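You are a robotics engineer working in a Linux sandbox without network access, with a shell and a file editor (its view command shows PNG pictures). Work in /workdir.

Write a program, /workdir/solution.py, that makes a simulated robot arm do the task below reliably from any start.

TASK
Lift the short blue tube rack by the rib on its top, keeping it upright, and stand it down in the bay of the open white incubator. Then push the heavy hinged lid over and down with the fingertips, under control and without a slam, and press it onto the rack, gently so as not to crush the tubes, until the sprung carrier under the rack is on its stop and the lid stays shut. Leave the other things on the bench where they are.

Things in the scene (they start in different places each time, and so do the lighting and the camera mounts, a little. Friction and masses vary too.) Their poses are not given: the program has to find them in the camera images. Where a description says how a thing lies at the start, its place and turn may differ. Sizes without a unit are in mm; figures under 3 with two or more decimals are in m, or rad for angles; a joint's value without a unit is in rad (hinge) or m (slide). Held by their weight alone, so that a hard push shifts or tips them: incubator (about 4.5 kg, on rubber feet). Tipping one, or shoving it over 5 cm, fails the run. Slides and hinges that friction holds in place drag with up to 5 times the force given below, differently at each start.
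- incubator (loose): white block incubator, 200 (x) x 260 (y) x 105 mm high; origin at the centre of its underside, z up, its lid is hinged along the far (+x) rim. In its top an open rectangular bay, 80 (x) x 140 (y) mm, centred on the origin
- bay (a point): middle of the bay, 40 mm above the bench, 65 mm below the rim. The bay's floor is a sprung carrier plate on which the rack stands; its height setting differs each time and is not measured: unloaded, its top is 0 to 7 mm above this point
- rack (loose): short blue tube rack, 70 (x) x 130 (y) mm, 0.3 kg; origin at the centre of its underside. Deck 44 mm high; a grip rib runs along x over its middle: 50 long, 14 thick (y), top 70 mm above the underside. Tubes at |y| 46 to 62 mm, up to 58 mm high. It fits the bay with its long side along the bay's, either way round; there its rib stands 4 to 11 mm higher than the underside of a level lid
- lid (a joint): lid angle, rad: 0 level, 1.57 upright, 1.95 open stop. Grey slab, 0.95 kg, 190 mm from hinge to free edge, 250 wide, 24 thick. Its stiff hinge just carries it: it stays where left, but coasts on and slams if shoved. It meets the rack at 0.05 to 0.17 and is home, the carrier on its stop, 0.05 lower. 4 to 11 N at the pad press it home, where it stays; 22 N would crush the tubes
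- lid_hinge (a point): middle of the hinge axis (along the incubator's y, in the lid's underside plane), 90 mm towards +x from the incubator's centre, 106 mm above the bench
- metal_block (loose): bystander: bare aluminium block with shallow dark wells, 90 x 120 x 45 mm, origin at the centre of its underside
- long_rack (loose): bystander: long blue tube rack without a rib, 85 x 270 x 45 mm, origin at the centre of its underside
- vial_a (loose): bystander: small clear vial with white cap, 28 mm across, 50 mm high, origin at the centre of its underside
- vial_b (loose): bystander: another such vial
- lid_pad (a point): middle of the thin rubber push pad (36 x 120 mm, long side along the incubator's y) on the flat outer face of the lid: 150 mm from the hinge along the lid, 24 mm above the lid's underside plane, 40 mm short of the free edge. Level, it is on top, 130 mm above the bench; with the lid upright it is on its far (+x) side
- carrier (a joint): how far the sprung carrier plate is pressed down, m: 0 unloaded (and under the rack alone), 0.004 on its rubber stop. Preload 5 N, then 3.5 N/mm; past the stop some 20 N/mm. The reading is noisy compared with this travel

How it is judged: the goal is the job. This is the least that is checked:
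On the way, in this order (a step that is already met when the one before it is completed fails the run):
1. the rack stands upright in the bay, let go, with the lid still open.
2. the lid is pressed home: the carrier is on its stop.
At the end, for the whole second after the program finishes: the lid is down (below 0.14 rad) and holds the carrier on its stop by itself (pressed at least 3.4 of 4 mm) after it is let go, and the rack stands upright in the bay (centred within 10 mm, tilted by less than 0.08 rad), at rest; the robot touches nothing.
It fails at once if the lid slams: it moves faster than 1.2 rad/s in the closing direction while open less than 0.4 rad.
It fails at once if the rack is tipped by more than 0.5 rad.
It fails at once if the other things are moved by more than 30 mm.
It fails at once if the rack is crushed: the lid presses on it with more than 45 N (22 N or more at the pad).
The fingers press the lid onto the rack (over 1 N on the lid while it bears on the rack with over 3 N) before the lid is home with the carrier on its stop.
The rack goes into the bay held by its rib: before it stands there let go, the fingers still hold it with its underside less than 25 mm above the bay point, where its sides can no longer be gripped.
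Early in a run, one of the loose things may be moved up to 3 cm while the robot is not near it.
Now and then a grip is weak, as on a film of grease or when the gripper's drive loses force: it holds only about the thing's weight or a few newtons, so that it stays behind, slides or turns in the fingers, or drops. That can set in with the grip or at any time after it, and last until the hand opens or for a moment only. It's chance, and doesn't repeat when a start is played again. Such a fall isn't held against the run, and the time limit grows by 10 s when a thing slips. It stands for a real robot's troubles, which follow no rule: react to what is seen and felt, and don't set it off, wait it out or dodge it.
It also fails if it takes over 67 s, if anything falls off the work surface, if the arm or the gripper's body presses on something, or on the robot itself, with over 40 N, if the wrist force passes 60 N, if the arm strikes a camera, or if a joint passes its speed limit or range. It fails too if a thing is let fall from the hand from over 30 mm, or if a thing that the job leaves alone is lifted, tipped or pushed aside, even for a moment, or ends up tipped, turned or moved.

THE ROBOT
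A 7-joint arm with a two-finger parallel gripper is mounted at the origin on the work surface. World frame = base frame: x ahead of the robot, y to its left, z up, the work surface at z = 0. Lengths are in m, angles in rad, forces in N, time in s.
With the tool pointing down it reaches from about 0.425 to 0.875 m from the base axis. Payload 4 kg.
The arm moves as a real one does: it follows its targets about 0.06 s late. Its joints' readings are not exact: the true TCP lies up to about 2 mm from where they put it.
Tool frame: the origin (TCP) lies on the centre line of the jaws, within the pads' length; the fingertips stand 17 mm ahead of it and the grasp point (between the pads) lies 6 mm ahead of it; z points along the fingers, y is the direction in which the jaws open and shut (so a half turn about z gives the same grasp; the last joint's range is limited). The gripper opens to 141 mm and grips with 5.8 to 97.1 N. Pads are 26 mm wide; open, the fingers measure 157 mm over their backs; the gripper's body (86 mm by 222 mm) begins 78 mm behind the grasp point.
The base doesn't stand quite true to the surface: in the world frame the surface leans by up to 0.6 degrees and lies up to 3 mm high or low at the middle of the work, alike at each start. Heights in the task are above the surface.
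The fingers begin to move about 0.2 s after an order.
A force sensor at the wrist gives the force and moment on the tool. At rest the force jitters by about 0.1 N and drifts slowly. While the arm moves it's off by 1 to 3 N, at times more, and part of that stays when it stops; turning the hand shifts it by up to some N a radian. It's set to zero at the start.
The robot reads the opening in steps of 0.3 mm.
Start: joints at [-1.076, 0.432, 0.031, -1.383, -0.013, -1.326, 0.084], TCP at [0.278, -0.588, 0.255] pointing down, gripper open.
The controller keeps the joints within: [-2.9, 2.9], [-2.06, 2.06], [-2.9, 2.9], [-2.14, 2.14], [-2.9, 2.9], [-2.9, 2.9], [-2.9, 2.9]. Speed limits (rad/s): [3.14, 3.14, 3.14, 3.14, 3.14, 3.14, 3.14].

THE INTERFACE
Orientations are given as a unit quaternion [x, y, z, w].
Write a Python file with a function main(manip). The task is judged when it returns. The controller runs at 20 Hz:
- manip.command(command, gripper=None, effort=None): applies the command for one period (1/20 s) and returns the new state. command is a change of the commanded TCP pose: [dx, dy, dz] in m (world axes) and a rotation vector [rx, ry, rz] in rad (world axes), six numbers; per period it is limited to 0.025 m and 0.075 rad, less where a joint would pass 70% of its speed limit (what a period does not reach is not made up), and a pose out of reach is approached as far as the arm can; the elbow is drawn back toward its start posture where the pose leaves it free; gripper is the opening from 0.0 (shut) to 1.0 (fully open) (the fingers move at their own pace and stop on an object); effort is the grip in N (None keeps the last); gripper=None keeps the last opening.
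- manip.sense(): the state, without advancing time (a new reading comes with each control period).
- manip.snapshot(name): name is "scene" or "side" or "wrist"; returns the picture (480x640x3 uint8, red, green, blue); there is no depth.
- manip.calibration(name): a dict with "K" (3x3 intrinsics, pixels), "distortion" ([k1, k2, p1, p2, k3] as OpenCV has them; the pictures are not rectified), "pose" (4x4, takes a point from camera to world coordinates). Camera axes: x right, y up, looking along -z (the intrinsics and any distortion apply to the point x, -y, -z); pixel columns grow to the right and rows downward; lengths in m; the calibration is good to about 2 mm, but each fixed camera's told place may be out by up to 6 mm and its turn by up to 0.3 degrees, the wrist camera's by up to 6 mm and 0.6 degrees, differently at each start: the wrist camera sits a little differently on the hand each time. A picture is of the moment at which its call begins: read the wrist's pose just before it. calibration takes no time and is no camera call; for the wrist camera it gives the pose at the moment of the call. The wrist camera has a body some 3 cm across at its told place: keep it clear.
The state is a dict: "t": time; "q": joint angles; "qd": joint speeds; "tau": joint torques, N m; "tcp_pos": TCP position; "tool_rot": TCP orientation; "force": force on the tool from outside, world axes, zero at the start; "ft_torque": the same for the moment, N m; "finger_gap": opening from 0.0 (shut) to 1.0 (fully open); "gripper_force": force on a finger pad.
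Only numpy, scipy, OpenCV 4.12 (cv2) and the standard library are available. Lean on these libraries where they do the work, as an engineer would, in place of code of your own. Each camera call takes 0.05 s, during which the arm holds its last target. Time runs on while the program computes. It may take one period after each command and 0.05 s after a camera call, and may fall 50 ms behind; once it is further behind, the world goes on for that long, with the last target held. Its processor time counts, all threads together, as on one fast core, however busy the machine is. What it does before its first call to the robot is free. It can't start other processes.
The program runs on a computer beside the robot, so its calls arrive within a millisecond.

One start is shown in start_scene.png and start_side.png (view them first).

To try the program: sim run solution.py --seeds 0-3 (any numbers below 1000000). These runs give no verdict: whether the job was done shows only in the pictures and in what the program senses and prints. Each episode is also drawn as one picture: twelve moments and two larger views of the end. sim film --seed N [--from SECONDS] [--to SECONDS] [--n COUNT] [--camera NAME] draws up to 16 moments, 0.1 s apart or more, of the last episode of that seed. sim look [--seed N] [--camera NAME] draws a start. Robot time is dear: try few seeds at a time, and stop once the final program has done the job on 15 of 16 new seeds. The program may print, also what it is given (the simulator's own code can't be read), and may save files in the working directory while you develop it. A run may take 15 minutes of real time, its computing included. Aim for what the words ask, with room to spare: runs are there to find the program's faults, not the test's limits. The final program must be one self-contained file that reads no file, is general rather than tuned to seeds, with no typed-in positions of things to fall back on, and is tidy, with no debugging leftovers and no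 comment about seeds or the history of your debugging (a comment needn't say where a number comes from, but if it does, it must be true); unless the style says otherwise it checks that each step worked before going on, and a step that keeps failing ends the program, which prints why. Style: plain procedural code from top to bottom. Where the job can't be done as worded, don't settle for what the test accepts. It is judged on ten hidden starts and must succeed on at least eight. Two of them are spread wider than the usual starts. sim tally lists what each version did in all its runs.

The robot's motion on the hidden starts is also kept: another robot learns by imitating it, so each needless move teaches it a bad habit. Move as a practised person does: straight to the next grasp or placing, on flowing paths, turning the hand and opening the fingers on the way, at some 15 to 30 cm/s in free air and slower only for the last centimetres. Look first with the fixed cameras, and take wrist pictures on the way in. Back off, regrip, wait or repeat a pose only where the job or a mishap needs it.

View /workdir/start_scene.png

View /workdir/start_side.png

```bash
cd /workdir; ls -la; sim --help; sim run --help; sim look --help; sim film --help; nproc; python3 -c "import cv2,scipy;print(cv2.__version__,scipy.__version__)"; pip list 2>/dev/null
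```

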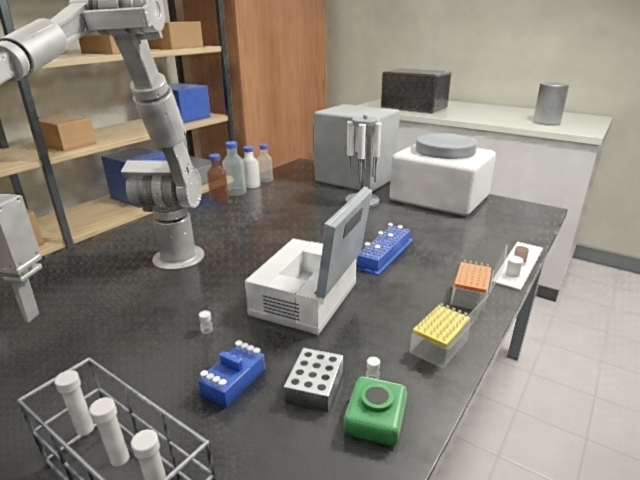

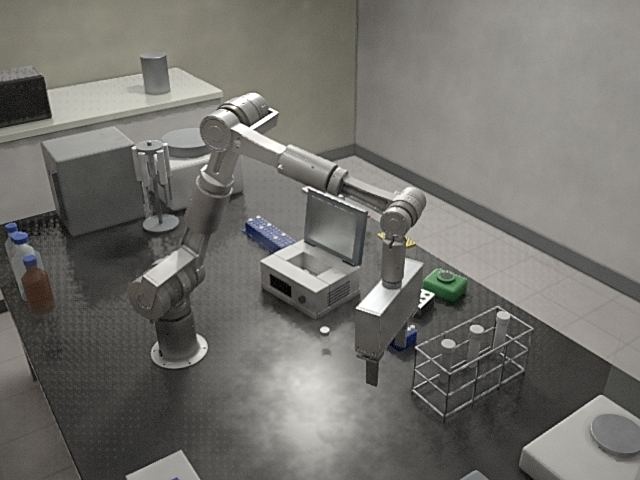

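```text
total 856
drwxr-xr-x  3 agent agent   4096 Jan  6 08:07 .
drwxr-xr-x 23 root  root    4096 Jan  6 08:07 ..
drwxr-xr-x  2 agent agent   4096 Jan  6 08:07 pics
-rw-r--r--  1 agent agent 418742 Jan  1  1970 start_scene.png
-rw-r--r--  1 agent agent 440490 Jan  1  1970 start_side.png
usage: sim [-h] {run,look,film,tally} ...

positional arguments:
  {run,look,film,tally}

options:
  -h, --help            show this help message and exit
usage: sim run [-h] [--seeds SEEDS] [--film] program

positional arguments:
  program

options:
  -h, --help     show this help message and exit
  --seeds SEEDS
  --film
usage: sim look [-h] [--seed SEED] [--camera CAMERA]

options:
  -h, --help       show this help message and exit
  --seed SEED
  --camera CAMERA
usage: sim film [-h] [--seed SEED] [--from START] [--to STOP] [--n N]
                [--camera CAMERA]

options:
  -h, --help       show this help message and exit
  --seed SEED
  --from START
  --to STOP
  --n N
  --camera CAMERA
4
4.12.0 1.16.1
```

```bash
cd /workdir; mkdir -p data; cat > grab.py <<'E'
import numpy as np, cv2, pickle, time
def main(manip):
    s=manip.sense(); print(s)
    d={'s':s}
    for n in ['scene','side','wrist']:
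        c=manip.calibration(n); im=manip.snapshot(n); d[n]=(c,im); print(n,c)
    tag=int(time.time()*1000)
    pickle.dump(d,open(f'/workdir/data/g{tag}.pkl','wb'))
E
time sim run grab.py --seeds 0-0; ls data pics; time sim look --seed 1; ls pics
```

```text
seed 0: ran (1.45 s)
  peaks (forces smoothed over 0.04 s; joint_speed as a share of its limit): {'wrist_N': 0.01, 'joint_speed': 0.0}
  printed:
    {'t': 0.0, 'q': array([-1.07921656,  0.43251952,  0.03426022, -1.38820441, -0.01322393,
           -1.32372758,  0.08551162]), 'qd': array([-1.47983308e-03, -8.50570052e-04, -9.04769325e-04, -7.39618171e-05,
           -2.23751265e-05,  1.88190136e-03,  2.43001300e-04]), 'tau': array([  0.09852247, -44.13553249,  -1.85217552,  14.75361844,
            -1.624825  ,  -0.13034821,   0.04997737]), 'tcp_pos': array([ 0.27735951, -0.58652648,  0.25320212]), 'tool_rot': array([ 8.44493663e-01, -5.35563400e-01, -8.01177686e-04, -1.28715299e-03]), 'force': array([0., 0., 0.]), 'ft_torque': array([-0.00209404, -0.0013545 , -0.00314977]), 'gripper_force': 0.0, 'finger_gap': 0.9997438087105038}
    scene {'K': array([[445.23963717,   0.        , 316.56765121],
           [  0.        , 445.23963717, 251.26618467],
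           [  0.        ,   0.        ,   1.        ]]), 'distortion': array([-0.04633678,  0.        ,  0.        ,  0.        ,  0.        ]), 'pose': array([[ 0.82138227, -0.27286296,  0.50087621,  1.10546922],
           [ 0.57037255,  0.3968103 , -0.71917782, -0.76374738],
           [-0.00251585,  0.87640595,  0.48156648,  0.71234549],
           [ 0.        ,  0.        ,  0.        ,  1.        ]])}
    side {'K': array([[631.369377  ,   0.        , 314.71053301],
           [  0.        , 631.369377  , 235.16545818],
           [  0.        ,   0.        ,   1.        ]]), 'distortion': array([-0.05489944,  0.        ,  0.        ,  0.        ,  0.        ]), 'pose': array([[ 0.82429135,  0.27811039, -0.49315148, -0.45358155],
           [-0.5661541 ,  0.41050989, -0.71480848, -1.39674945],
           [ 0.00364789,  0.86841018,  0.49583309,  1.16394955],
           [ 0.        ,  0.        ,  0.        ,  1.        ]])}
    wrist {'K': array([[397.87309839,   0.        , 321.84803684],
           [  0.        , 397.87309839, 238.76403109],
           [  0.        ,   0.        ,   1.        ]]), 'distortion': array([-0.03841036,  0.        ,  0.        ,  0.        ,  0.        ]), 'pose': array([[-9.04248391e-01,  4.13276121e-01,  1.07413666e-01,
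             3.07059740e-01],
           [-4.27006121e-01, -8.74706088e-01, -2.29248845e-01,
            -6.59664696e-01],
           [-7.87685535e-04, -2.53164192e-01,  9.67423005e-01,
             4.31466605e-01],
           [ 0.00000000e+00,  0.00000000e+00,  0.00000000e+00,
             1.00000000e+00]])}
1 run
data:
g1799222900379.pkl

pics:
picture: /workdir/pics/look_1.png
look_1.png

real	0m3.187s
user	0m0.026s
sys	0m0.000s

real	0m1.986s
user	0m0.028s
sys	0m0.000s
```

```bash
cd /workdir; sim run grab.py --seeds 1-11 | grep -v '^ ' | tail -30; ls data pics; cat > mont.py <<'E'
import pickle,glob,cv2,numpy as np
fs=sorted(glob.glob('data/g*.pkl'))
for n in ['scene','side','wrist']:
    ims=[pickle.load(open(f,'rb'))[n][1][:,:,::-1] for f in fs[:12]]
    cv2.imwrite(f'pics/m_{n}.png',np.vstack([np.hstack(ims[i:i+3]) for i in range(0,12,3)]))
E
python3 mont.py
```

View /workdir/pics/m_scene.png

View /workdir/pics/m_side.png

```text
seed 1: ran (1.45 s)
seed 2: ran (1.45 s)
seed 3: ran (1.45 s)
seed 4: ran (1.45 s)
seed 5: ran (1.45 s)
seed 6: ran (1.45 s)
seed 7: ran (1.45 s)
seed 8: ran (1.45 s)
seed 9: ran (1.45 s)
seed 10: ran (1.45 s)
seed 11: ran (1.45 s)
11 run
data:
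g1799222900379.pkl
g1799222916602.pkl
g1799222917279.pkl
g1799222917307.pkl
g1799222917450.pkl
g1799222920218.pkl
g1799222921369.pkl
g1799222921501.pkl
g1799222921637.pkl
g1799222923763.pkl
g1799222924729.pkl
g1799222924888.pkl

pics:
look_1.png
```

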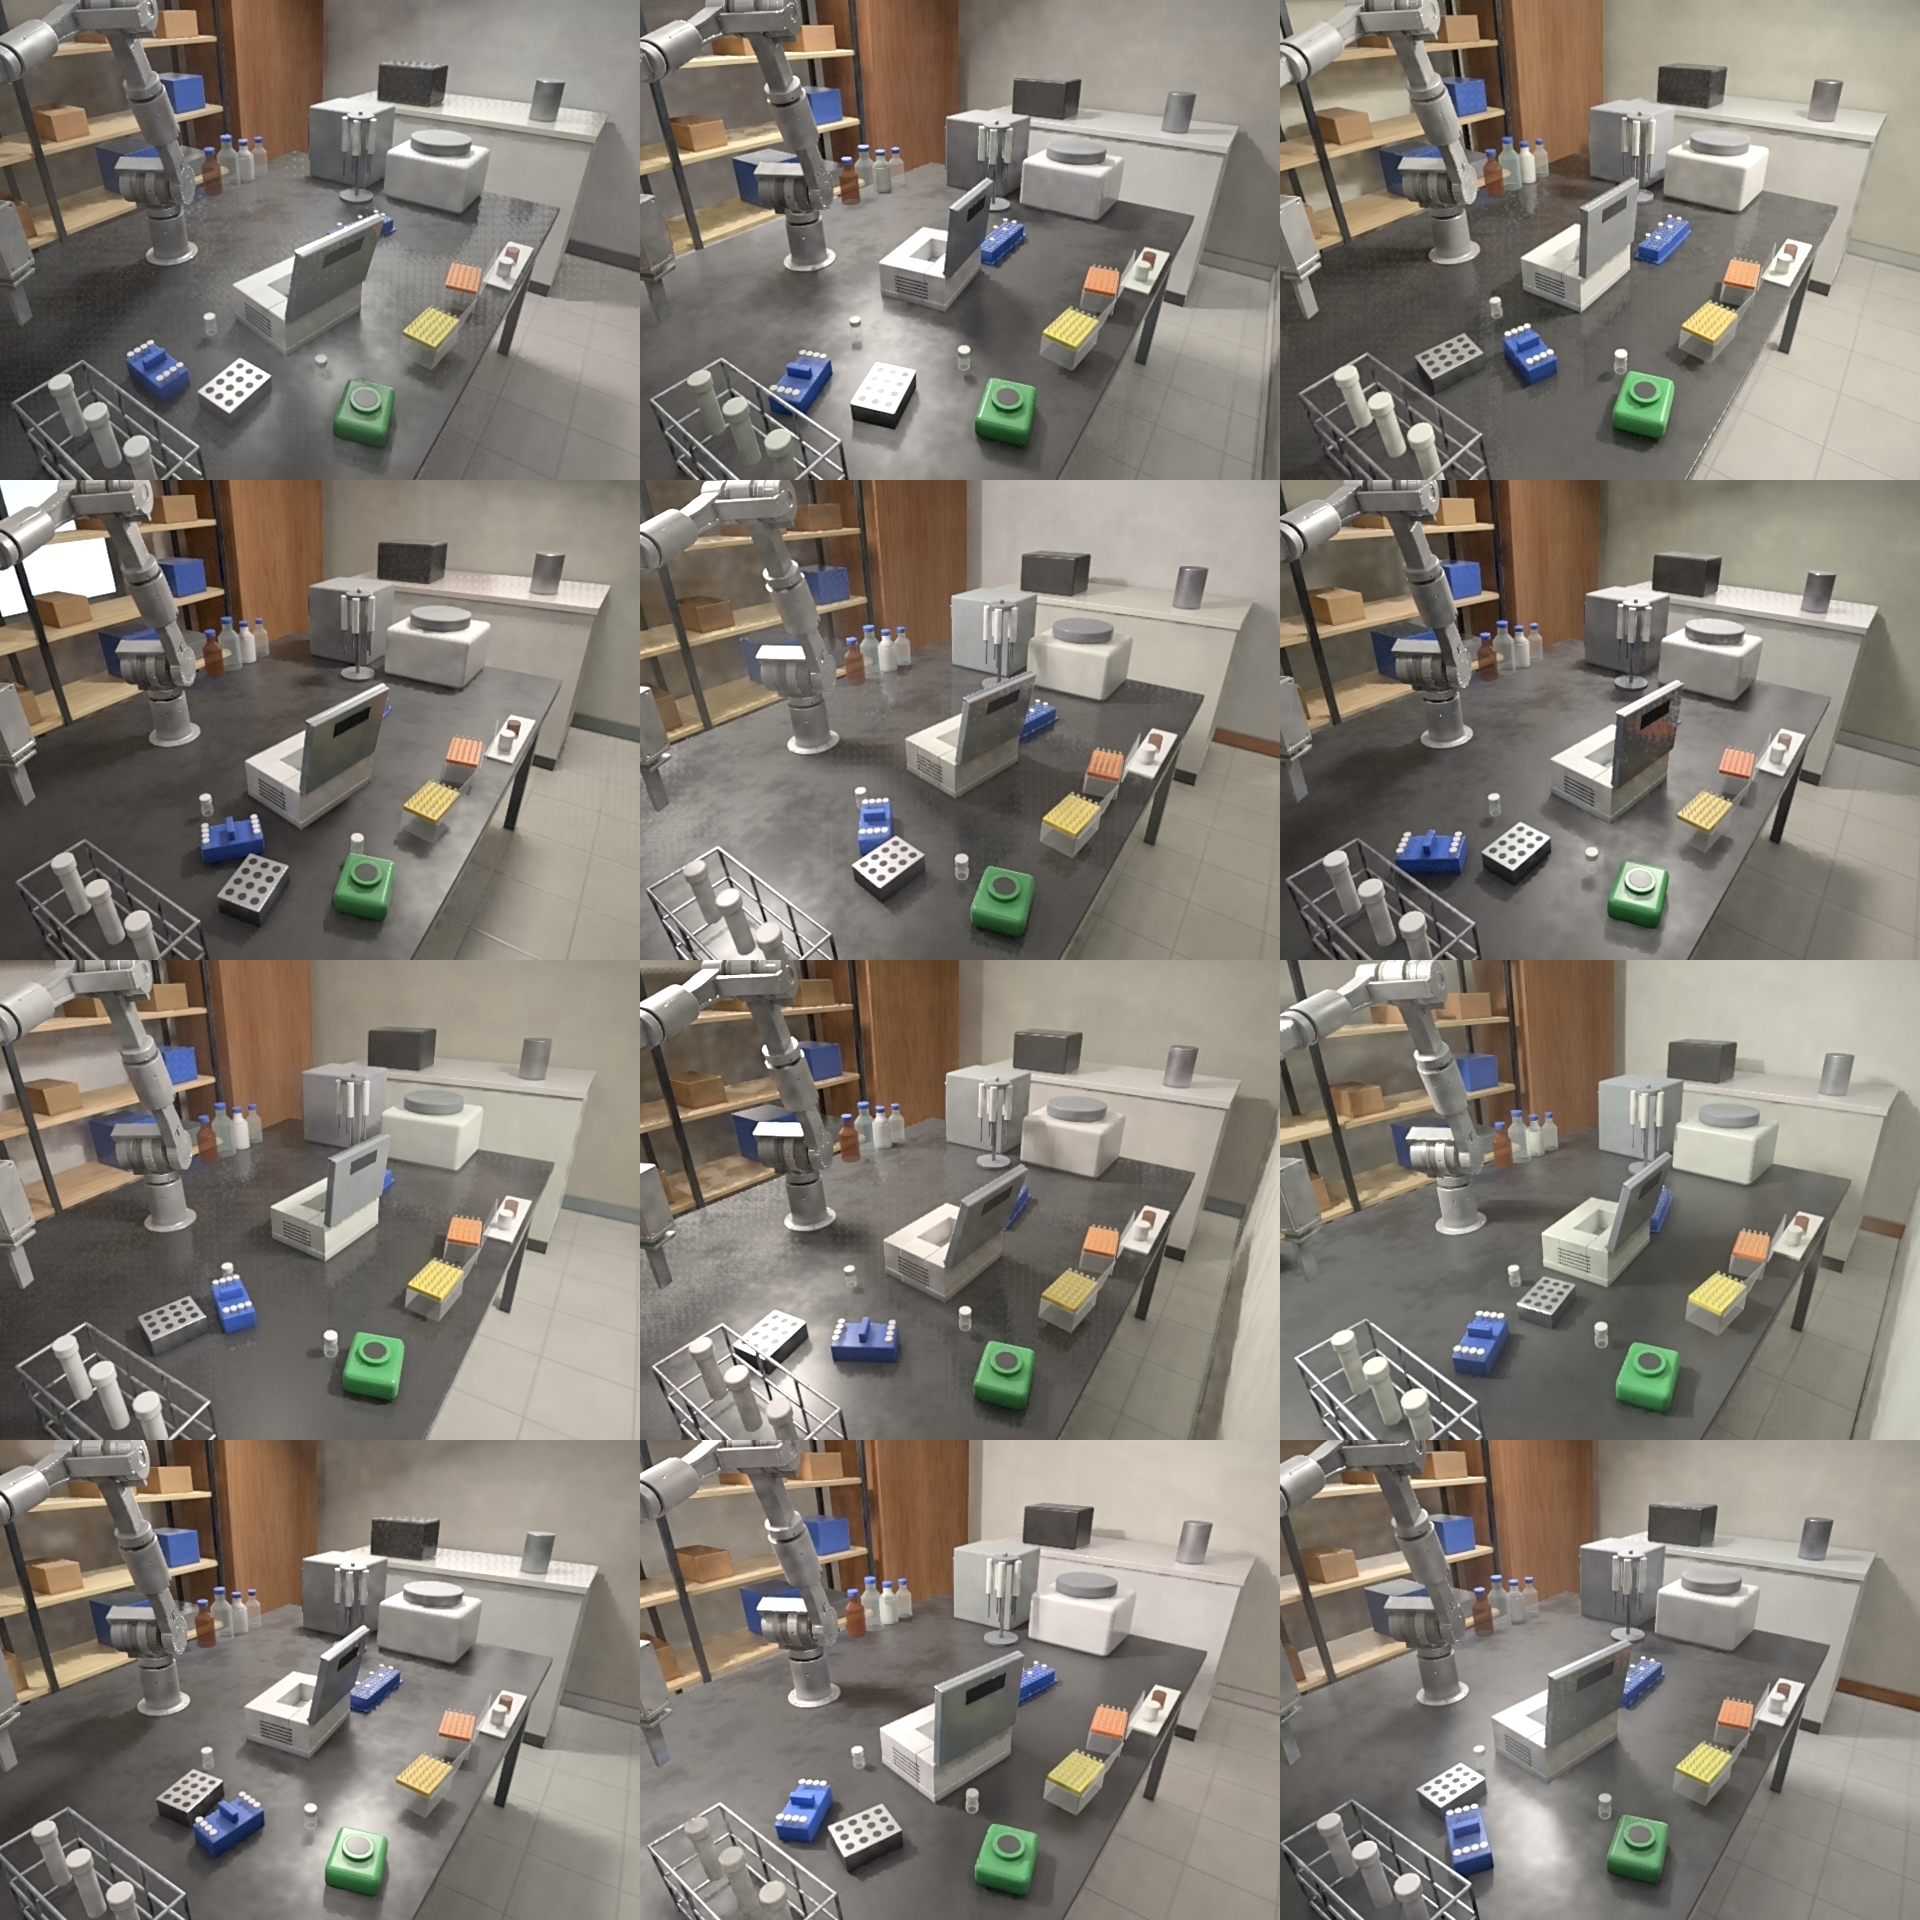

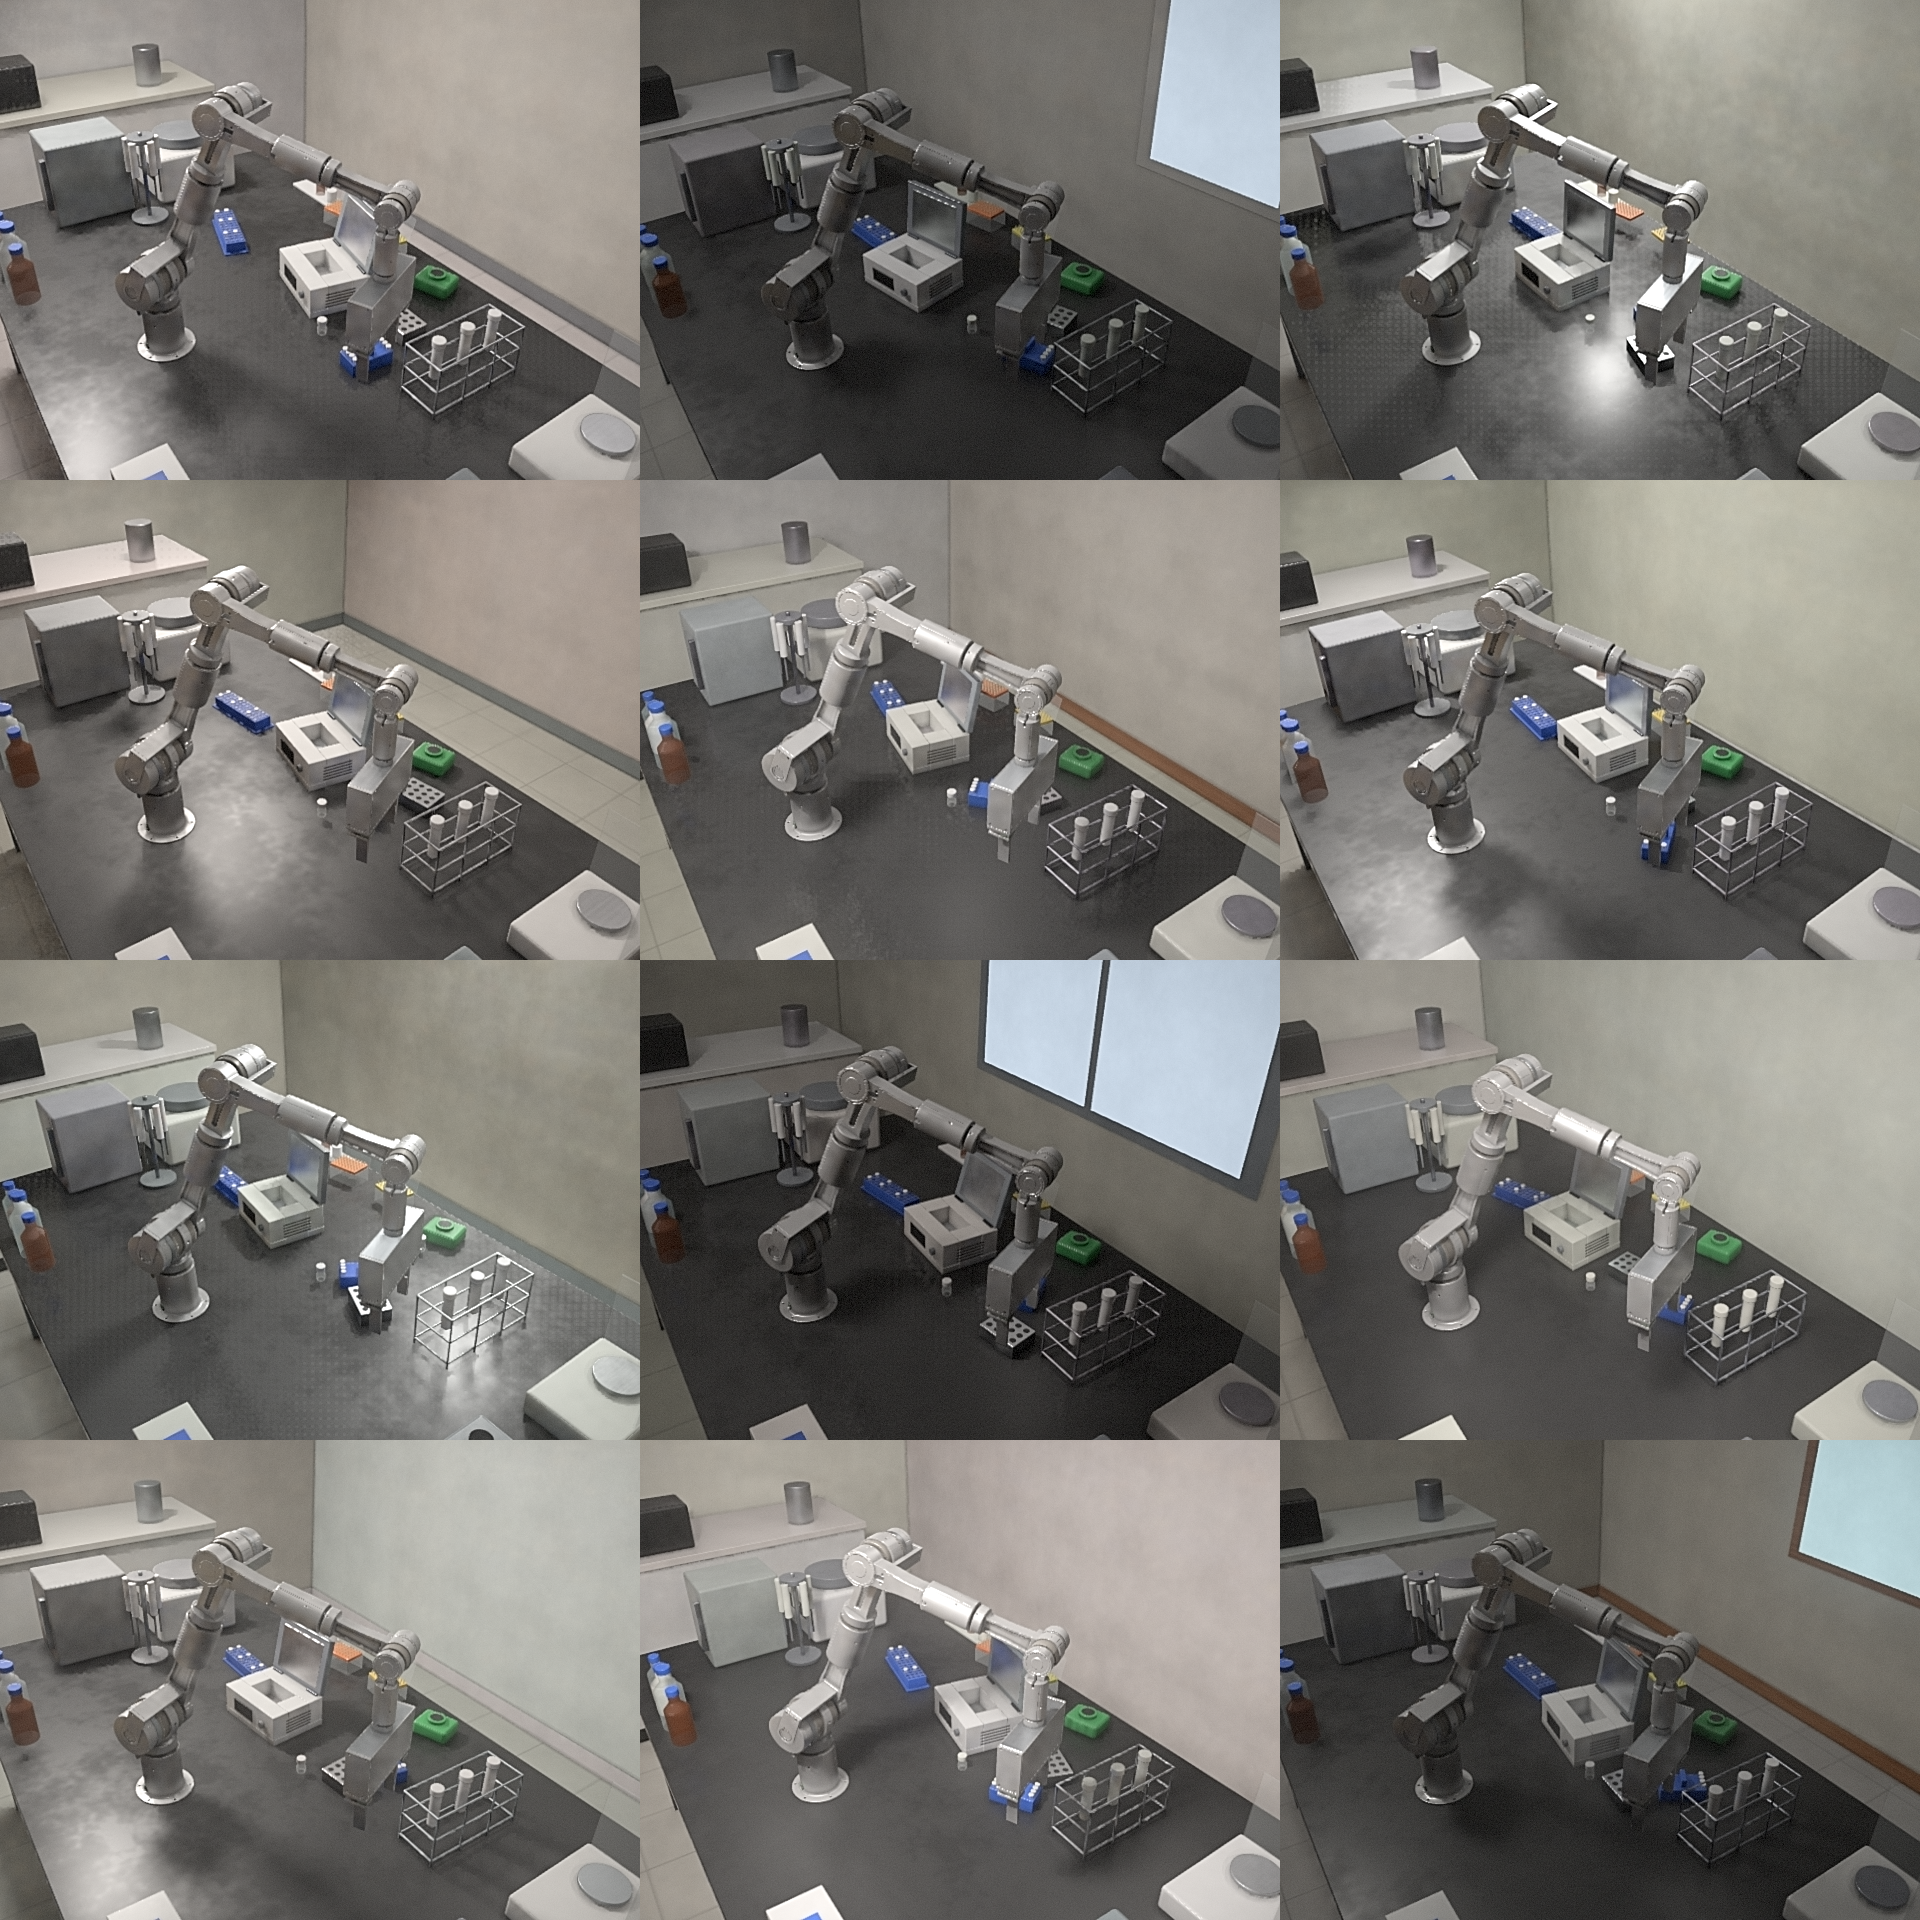

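```bash
cd /workdir; cat > z.py <<'E'
import pickle,glob,cv2,numpy as np
from scipy.spatial.transform import Rotation as R
np.set_printoptions(precision=4,suppress=True)
fs=sorted(glob.glob('data/g*.pkl'))
D=[pickle.load(open(f,'rb')) for f in fs]
for d in D:
    s=d['s'];T=np.eye(4);T[:3,:3]=R.from_quat(s['tool_rot']).as_matrix();T[:3,3]=s['tcp_pos']
    X=np.linalg.inv(T)@d['wrist'][0]['pose']
    print(X[:3,3],X[:3,2],X[:3,0],d['wrist'][0]['K'][0,0],d['scene'][0]['pose'][:3,3])
print(T)
up=lambda a:cv2.resize(a[:,:,::-1],None,fx=4,fy=4,interpolation=cv2.INTER_CUBIC)
cv2.imwrite('pics/z.png',np.vstack([np.hstack([up(D[i]['scene'][1][170:420,160:410]),up(D[i]['side'][1][160:410,200:450])]) for i in (1,8)]))
cv2.imwrite('pics/w.png',np.hstack([D[i]['wrist'][1][:,:,::-1] for i in (0,1,2)]))
E
python3 z.py
```

View /workdir/pics/z.png

View /workdir/pics/w.png

```text
[ 0.0783  0.0041 -0.1785] [ 0.2505 -0.0007 -0.9681] [ 0.0007  1.     -0.0005] 397.87309838797114 [ 1.1055 -0.7637  0.7123]
[ 0.0783  0.0041 -0.1785] [ 0.2505 -0.0007 -0.9681] [ 0.0007  1.     -0.0005] 397.87309838797114 [ 1.1081 -0.7852  0.674 ]
[ 0.0783  0.0041 -0.1785] [ 0.2505 -0.0007 -0.9681] [ 0.0007  1.     -0.0005] 397.87309838797114 [ 1.1239 -0.773   0.6993]
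[ 0.0783  0.0041 -0.1785] [ 0.2505 -0.0007 -0.9681] [ 0.0007  1.     -0.0005] 397.87309838797114 [ 1.1247 -0.7576  0.698 ]
[ 0.0783  0.0041 -0.1785] [ 0.2505 -0.0007 -0.9681] [ 0.0007  1.     -0.0005] 397.87309838797114 [ 1.1215 -0.7479  0.699 ]
[ 0.0783  0.0041 -0.1785] [ 0.2505 -0.0007 -0.9681] [ 0.0007  1.     -0.0005] 397.87309838797114 [ 1.1117 -0.776   0.6982]
[ 0.0783  0.0041 -0.1785] [ 0.2505 -0.0007 -0.9681] [ 0.0007  1.     -0.0005] 397.87309838797114 [ 1.0995 -0.7809  0.6733]
[ 0.0783  0.0041 -0.1785] [ 0.2505 -0.0007 -0.9681] [ 0.0007  1.     -0.0005] 397.87309838797114 [ 1.1071 -0.7695  0.7049]
[ 0.0783  0.0041 -0.1785] [ 0.2505 -0.0007 -0.9681] [ 0.0007  1.     -0.0005] 397.87309838797114 [ 1.1386 -0.7645  0.6728]
[ 0.0783  0.0041 -0.1785] [ 0.2505 -0.0007 -0.9681] [ 0.0007  1.     -0.0005] 397.87309838797114 [ 1.1129 -0.7567  0.685 ]
[ 0.0783  0.0041 -0.1785] [ 0.2505 -0.0007 -0.9681] [ 0.0007  1.     -0.0005] 397.87309838797114 [ 1.1001 -0.7473  0.6974]
[ 0.0783  0.0041 -0.1785] [ 0.2505 -0.0007 -0.9681] [ 0.0007  1.     -0.0005] 397.87309838797114 [ 1.1085 -0.7588  0.6964]
[[ 0.4263 -0.9046  0.      0.2774]
 [-0.9046 -0.4263  0.003  -0.5865]
 [-0.0027 -0.0013 -1.      0.2532]
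 [ 0.      0.      0.      1.    ]]
```

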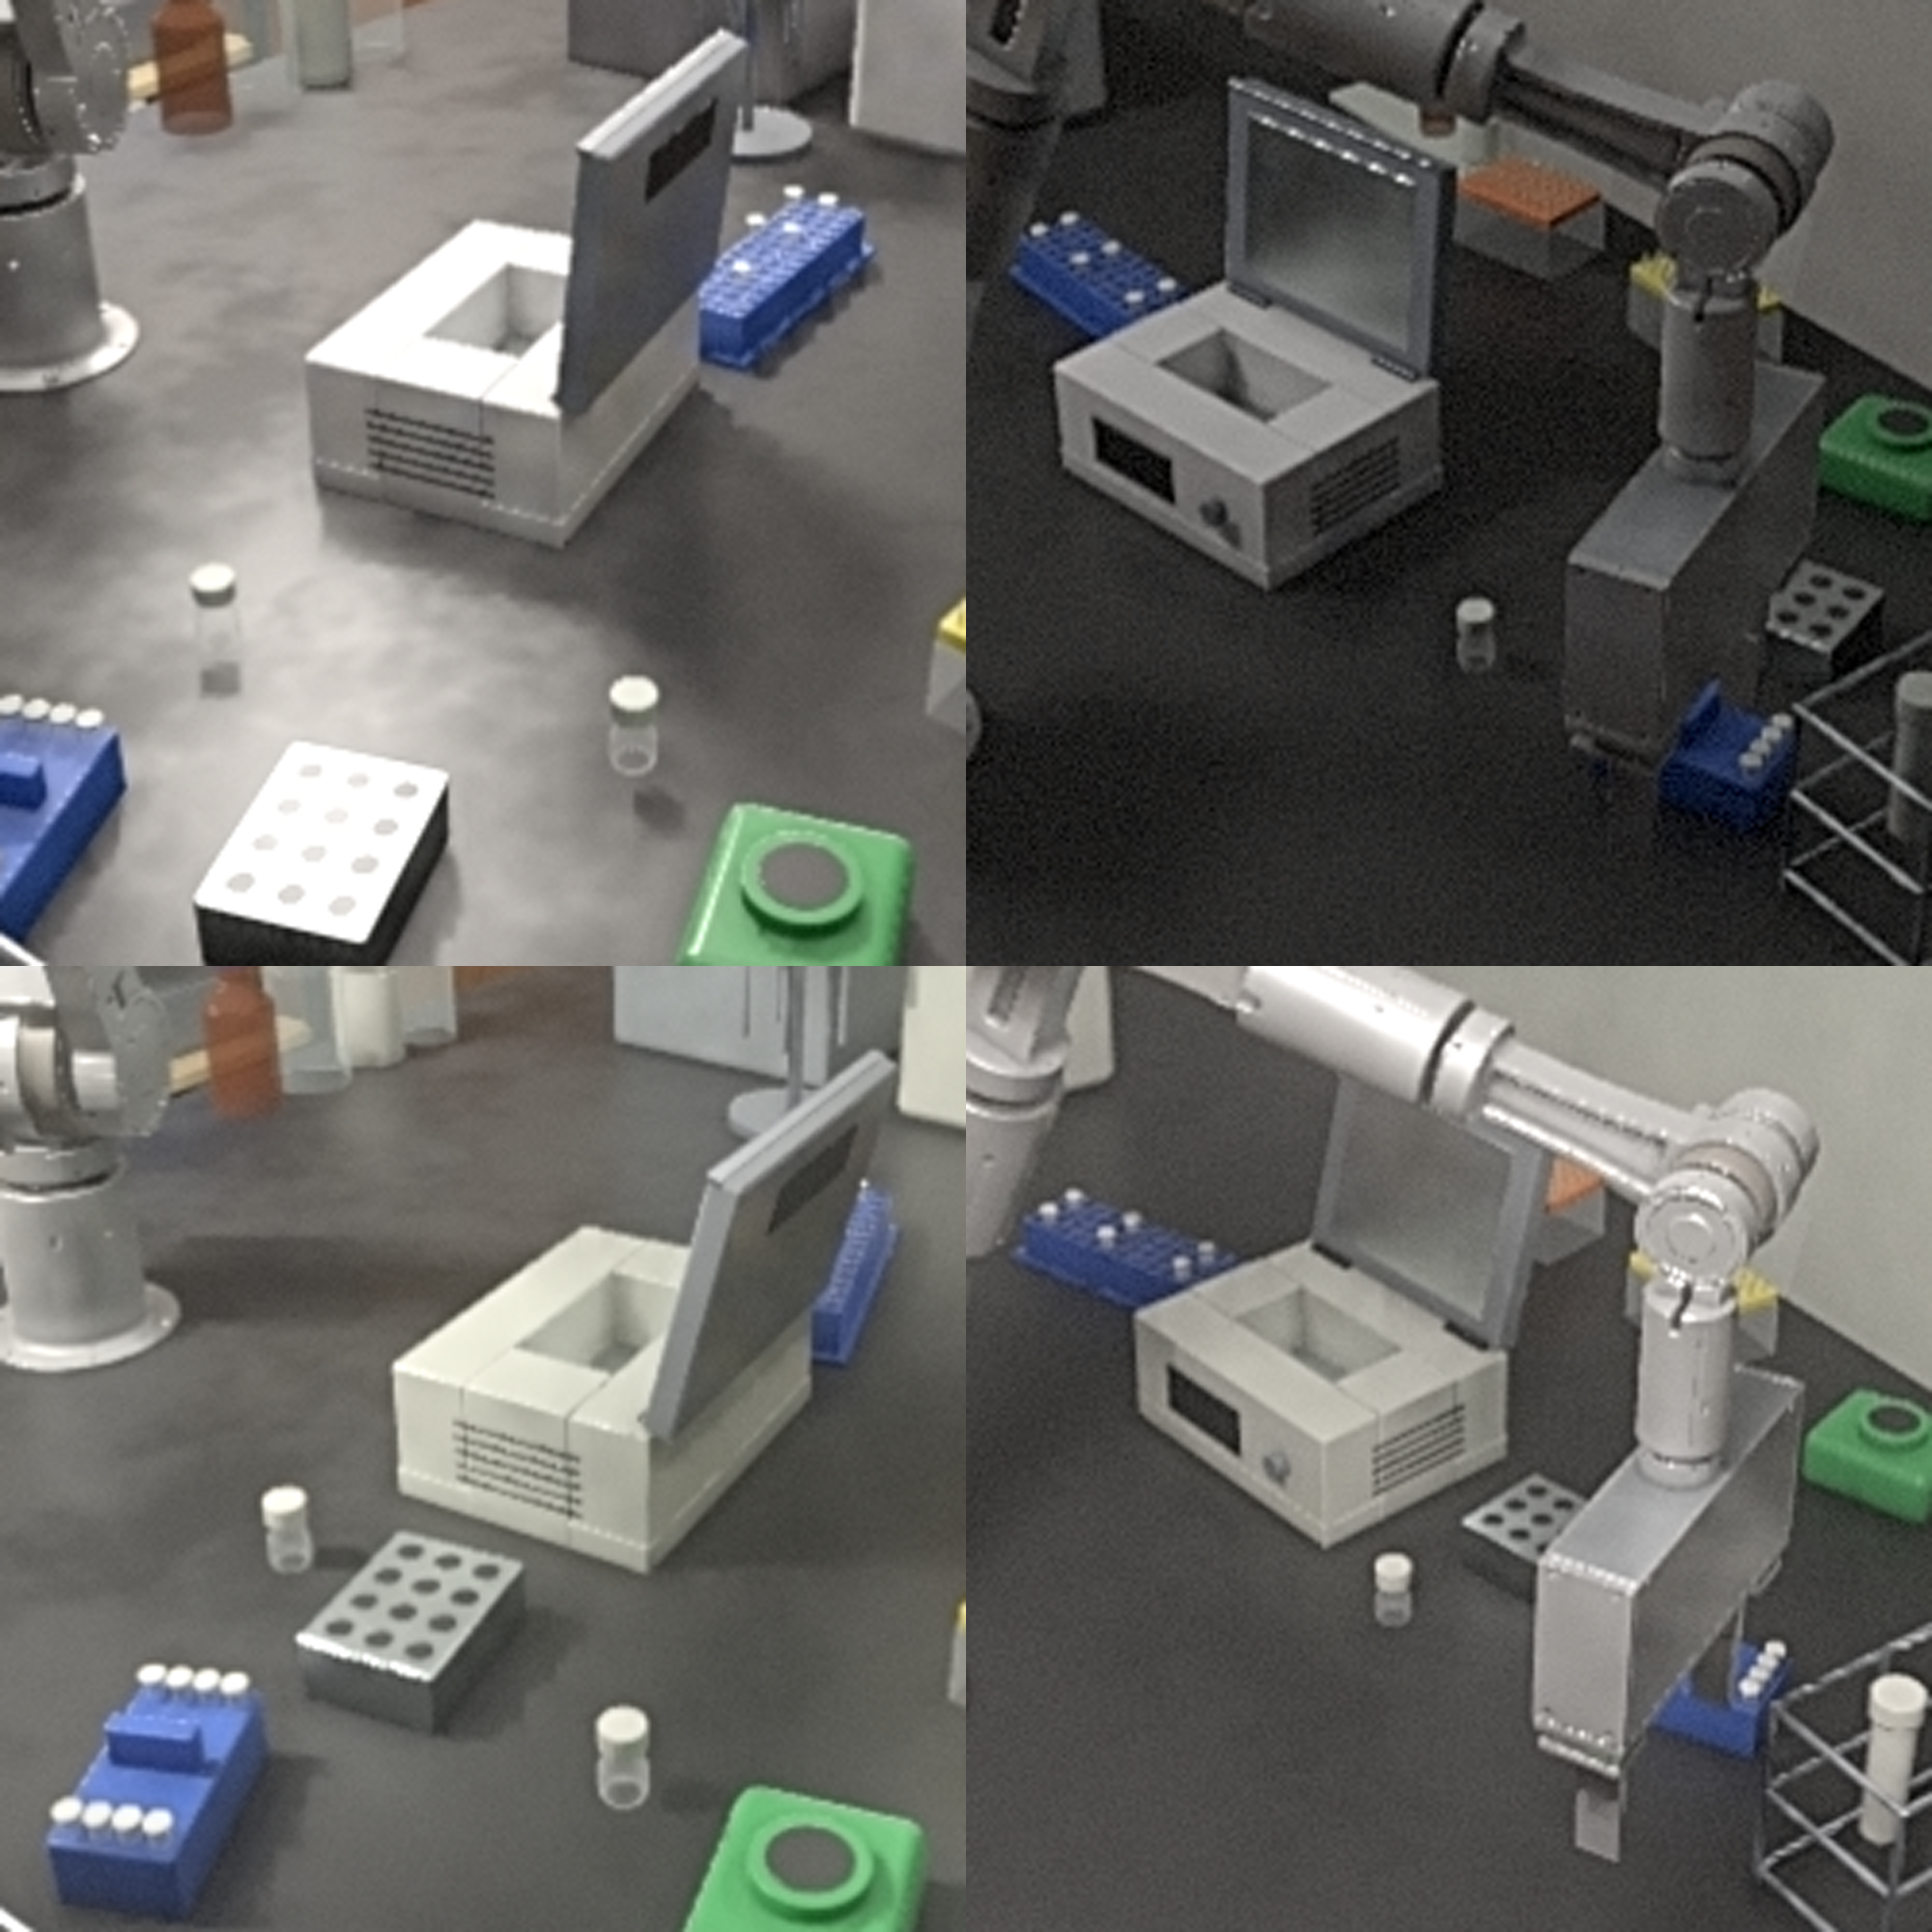

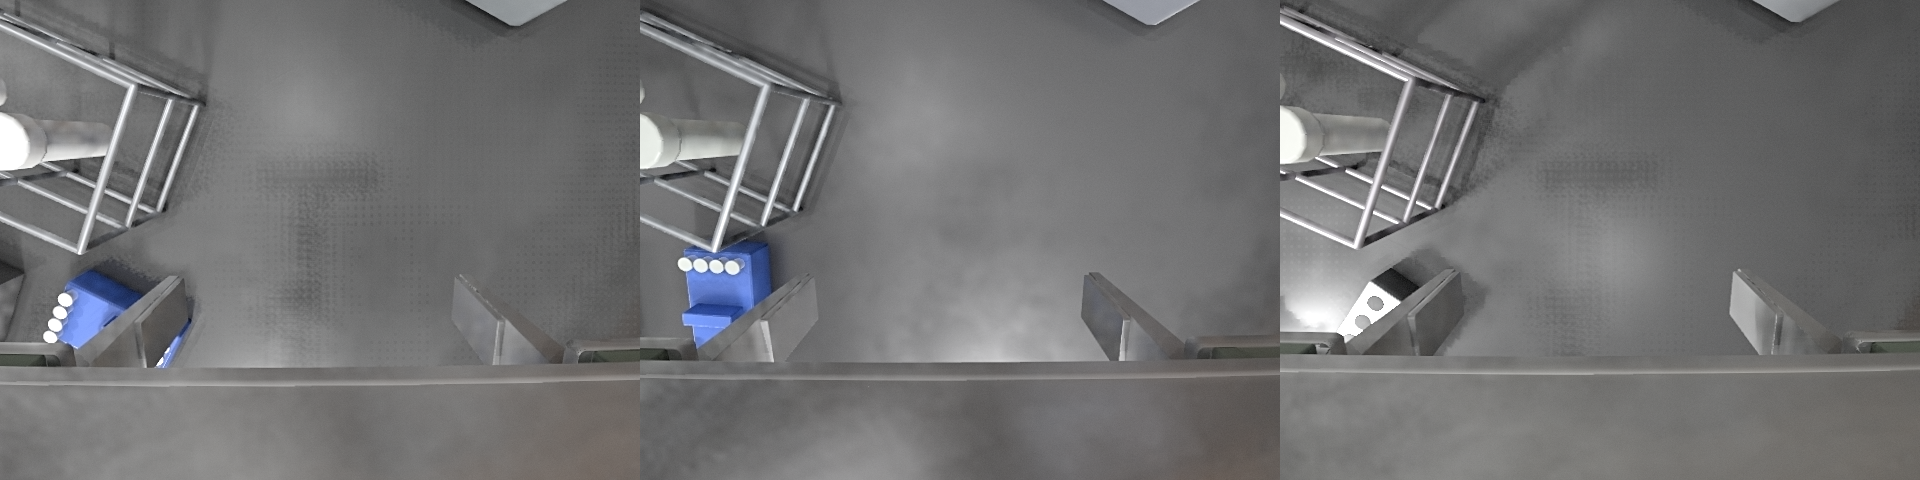

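```bash
cd /workdir; cat > per.py <<'E'
import cv2, numpy as np
from scipy.optimize import least_squares
from scipy.spatial.transform import Rotation
cv2.setNumThreads(1)
def mkview(c,im):
    K=c['K']; im=cv2.undistort(im,K,c['distortion'])
    return dict(image=im,eye=c['pose'][:3,3],P=K@np.diag([1,-1,-1.])@np.linalg.inv(c['pose'])[:3])
def project(v,p):
    h=p@v['P'][:,:3].T+v['P'][:,3]; return h[...,:2]/h[...,2:]
def plan(v,img,z,c,yaw,n,cell):
    co,si=np.cos(yaw)*cell,np.sin(yaw)*cell; m=(n-1)/2
    A=np.array([[co,-si,c[0]-m*(co-si)],[si,co,c[1]-m*(si+co)],[0,0,z],[0,0,1]])
    return cv2.warpPerspective(img,v['P']@A,(n,n),flags=cv2.INTER_LINEAR|cv2.WARP_INVERSE_MAP),A
def coarse_inc(views,c=(0.6,0),n=200,cell=0.004,yaws=np.arange(-0.8,0.81,0.06)):
    best=(-1,)
    G=[cv2.GaussianBlur(np.log(v['image'].min(2).astype(np.float32)+15),(0,0),1) for v in views]
    for yaw in yaws:
        S=0
        for v,g in zip(views,G):
            for z,rects in((0.105,[(.1,.13,1),(.04,.07,-1)]),(0,[(.1,.13,1)])):
                t,A=plan(v,g,z,c,yaw,n,cell)
                du=np.tanh(cv2.Sobel(t,cv2.CV_32F,1,0,scale=1.5)); dv=np.tanh(cv2.Sobel(t,cv2.CV_32F,0,1,scale=1.5))
                for hx,hy,sg in rects:
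                    a,b=round(hx/cell),round(hy/cell)
                    U=cv2.boxFilter(du,-1,(1,2*b+1),normalize=False);V=cv2.boxFilter(dv,-1,(2*a+1,1),normalize=False)
                    for s in(1,-1):
                        S=S+np.maximum(sg*s*np.roll(U,s*a,1),0)+np.maximum(sg*s*np.roll(V,s*b,0),0)
        _,m,_,l=cv2.minMaxLoc(S)
        if m>best[0]: best=(m,*(A@[*l,1])[:2],yaw)
    return best
def blue(im):
    f=im.astype(np.float32); return np.clip(((f[...,2]-np.maximum(f[...,0],f[...,1]))/(f[...,2]+15)-0.1)/0.15,0,1)
def coarse_rack(v,c=(0.55,-0.1),n=250,cell=0.004):
    B=blue(v['image']); W=cv2.morphologyEx(v['image'].min(2),cv2.MORPH_TOPHAT,np.ones((15,15))).astype(np.float32)/100
    b,A=plan(v,B,0.035,c,0,n,cell); w,_=plan(v,np.minimum(W,1),0.058,c,0,n,cell)
    g=np.arange(-24,25)*cell; X,Y=np.meshgrid(g,g); best=(-1,)
    for yaw in np.arange(0,np.pi,0.08):
        x=abs(X*np.cos(yaw)+Y*np.sin(yaw));y=abs(-X*np.sin(yaw)+Y*np.cos(yaw))
        ins=(x<.035)&(y<.065); out=(x<.06)&(y<.09)&~ins; cap=(x<.028)&(abs(y-.054)<.006)
        S=cv2.filter2D(b,-1,(ins/ins.sum()-out/out.sum()).astype(np.float32))*(0.2+cv2.filter2D(w,-1,(cap/cap.sum()).astype(np.float32)))
        _,m,_,l=cv2.minMaxLoc(S)
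        if m>best[0]: best=(m,*(A@[*l,1])[:2],yaw)
    return best
E
cat > t1.py <<'E'
from per import *
import pickle,glob,time
np.set_printoptions(precision=3,suppress=True)
out=[]
def rect(im,v,p,hx,hy,z):
    c,s=np.cos(p[3]),np.sin(p[3]);q=np.array([[p[1]+c*a*hx-s*b*hy,p[2]+s*a*hx+c*b*hy,z] for a,b in((1,1),(1,-1),(-1,-1),(-1,1))])
    cv2.polylines(im,[project(v,q).round().astype(np.int32)],True,(255,0,0))
for f in sorted(glob.glob('data/g*.pkl')):
    d=pickle.load(open(f,'rb'));V=[mkview(*d[n]) for n in('scene','side')]
    t=time.time();a=coarse_inc(V);t1=time.time();b=coarse_rack(V[0]);print(np.array(a),np.array(b),t1-t,time.time()-t1)
    im=V[0]['image'].copy();rect(im,V[0],a,.1,.13,.105);rect(im,V[0],b,.035,.065,.044);out.append(im[170:460,80:420,::-1])
cv2.imwrite('pics/o.png',np.vstack([np.hstack(out[i:i+4]) for i in range(0,12,4)]))
E
python3 t1.py
```

View /workdir/pics/o.png

```text
[405.09    0.522  -0.015  -0.2  ] [ 0.578  0.412 -0.378  1.44 ] 0.09989738464355469 0.3865187168121338
[596.094   0.406   0.112   0.16 ] [ 0.52   0.472 -0.39   0.56 ] 0.0938112735748291 0.3892245292663574
[529.693   0.438   0.096   0.04 ] [ 0.616  0.556 -0.246  1.12 ] 0.09081625938415527 0.3954803943634033
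[373.495   0.54    0.019  -0.14 ] [ 0.551  0.556 -0.286  2.56 ] 0.09472155570983887 0.38707518577575684
[501.929   0.472   0.166  -0.14 ] [ 0.753  0.48  -0.198  0.8  ] 0.0912775993347168 0.38312840461730957
[515.347   0.577   0.088  -0.08 ] [ 0.513  0.424 -0.378  2.16 ] 0.09041881561279297 0.38853883743286133
[572.989   0.466   0.205  -0.08 ] [ 0.65   0.48  -0.222  0.96 ] 0.09056758880615234 0.3819282054901123
[512.131   0.506   0.05   -0.08 ] [ 0.432  0.572 -0.33   2.16 ] 0.09303426742553711 0.382582426071167
[465.72    0.488   0.099   0.1  ] [ 0.614  0.528 -0.35   0.48 ] 0.09094548225402832 0.38379597663879395
[611.683   0.439   0.147   0.1  ] [ 0.489  0.568 -0.282  2.96 ] 0.09566140174865723 0.3830430507659912
[365.491   0.547  -0.008  -0.2  ] [ 0.516  0.432 -0.362  0.64 ] 0.09205889701843262 0.3850574493408203
[473.552   0.477  -0.001  -0.14 ] [ 0.666  0.556 -0.386  0.96 ] 0.08991312980651855 0.39299631118774414
```

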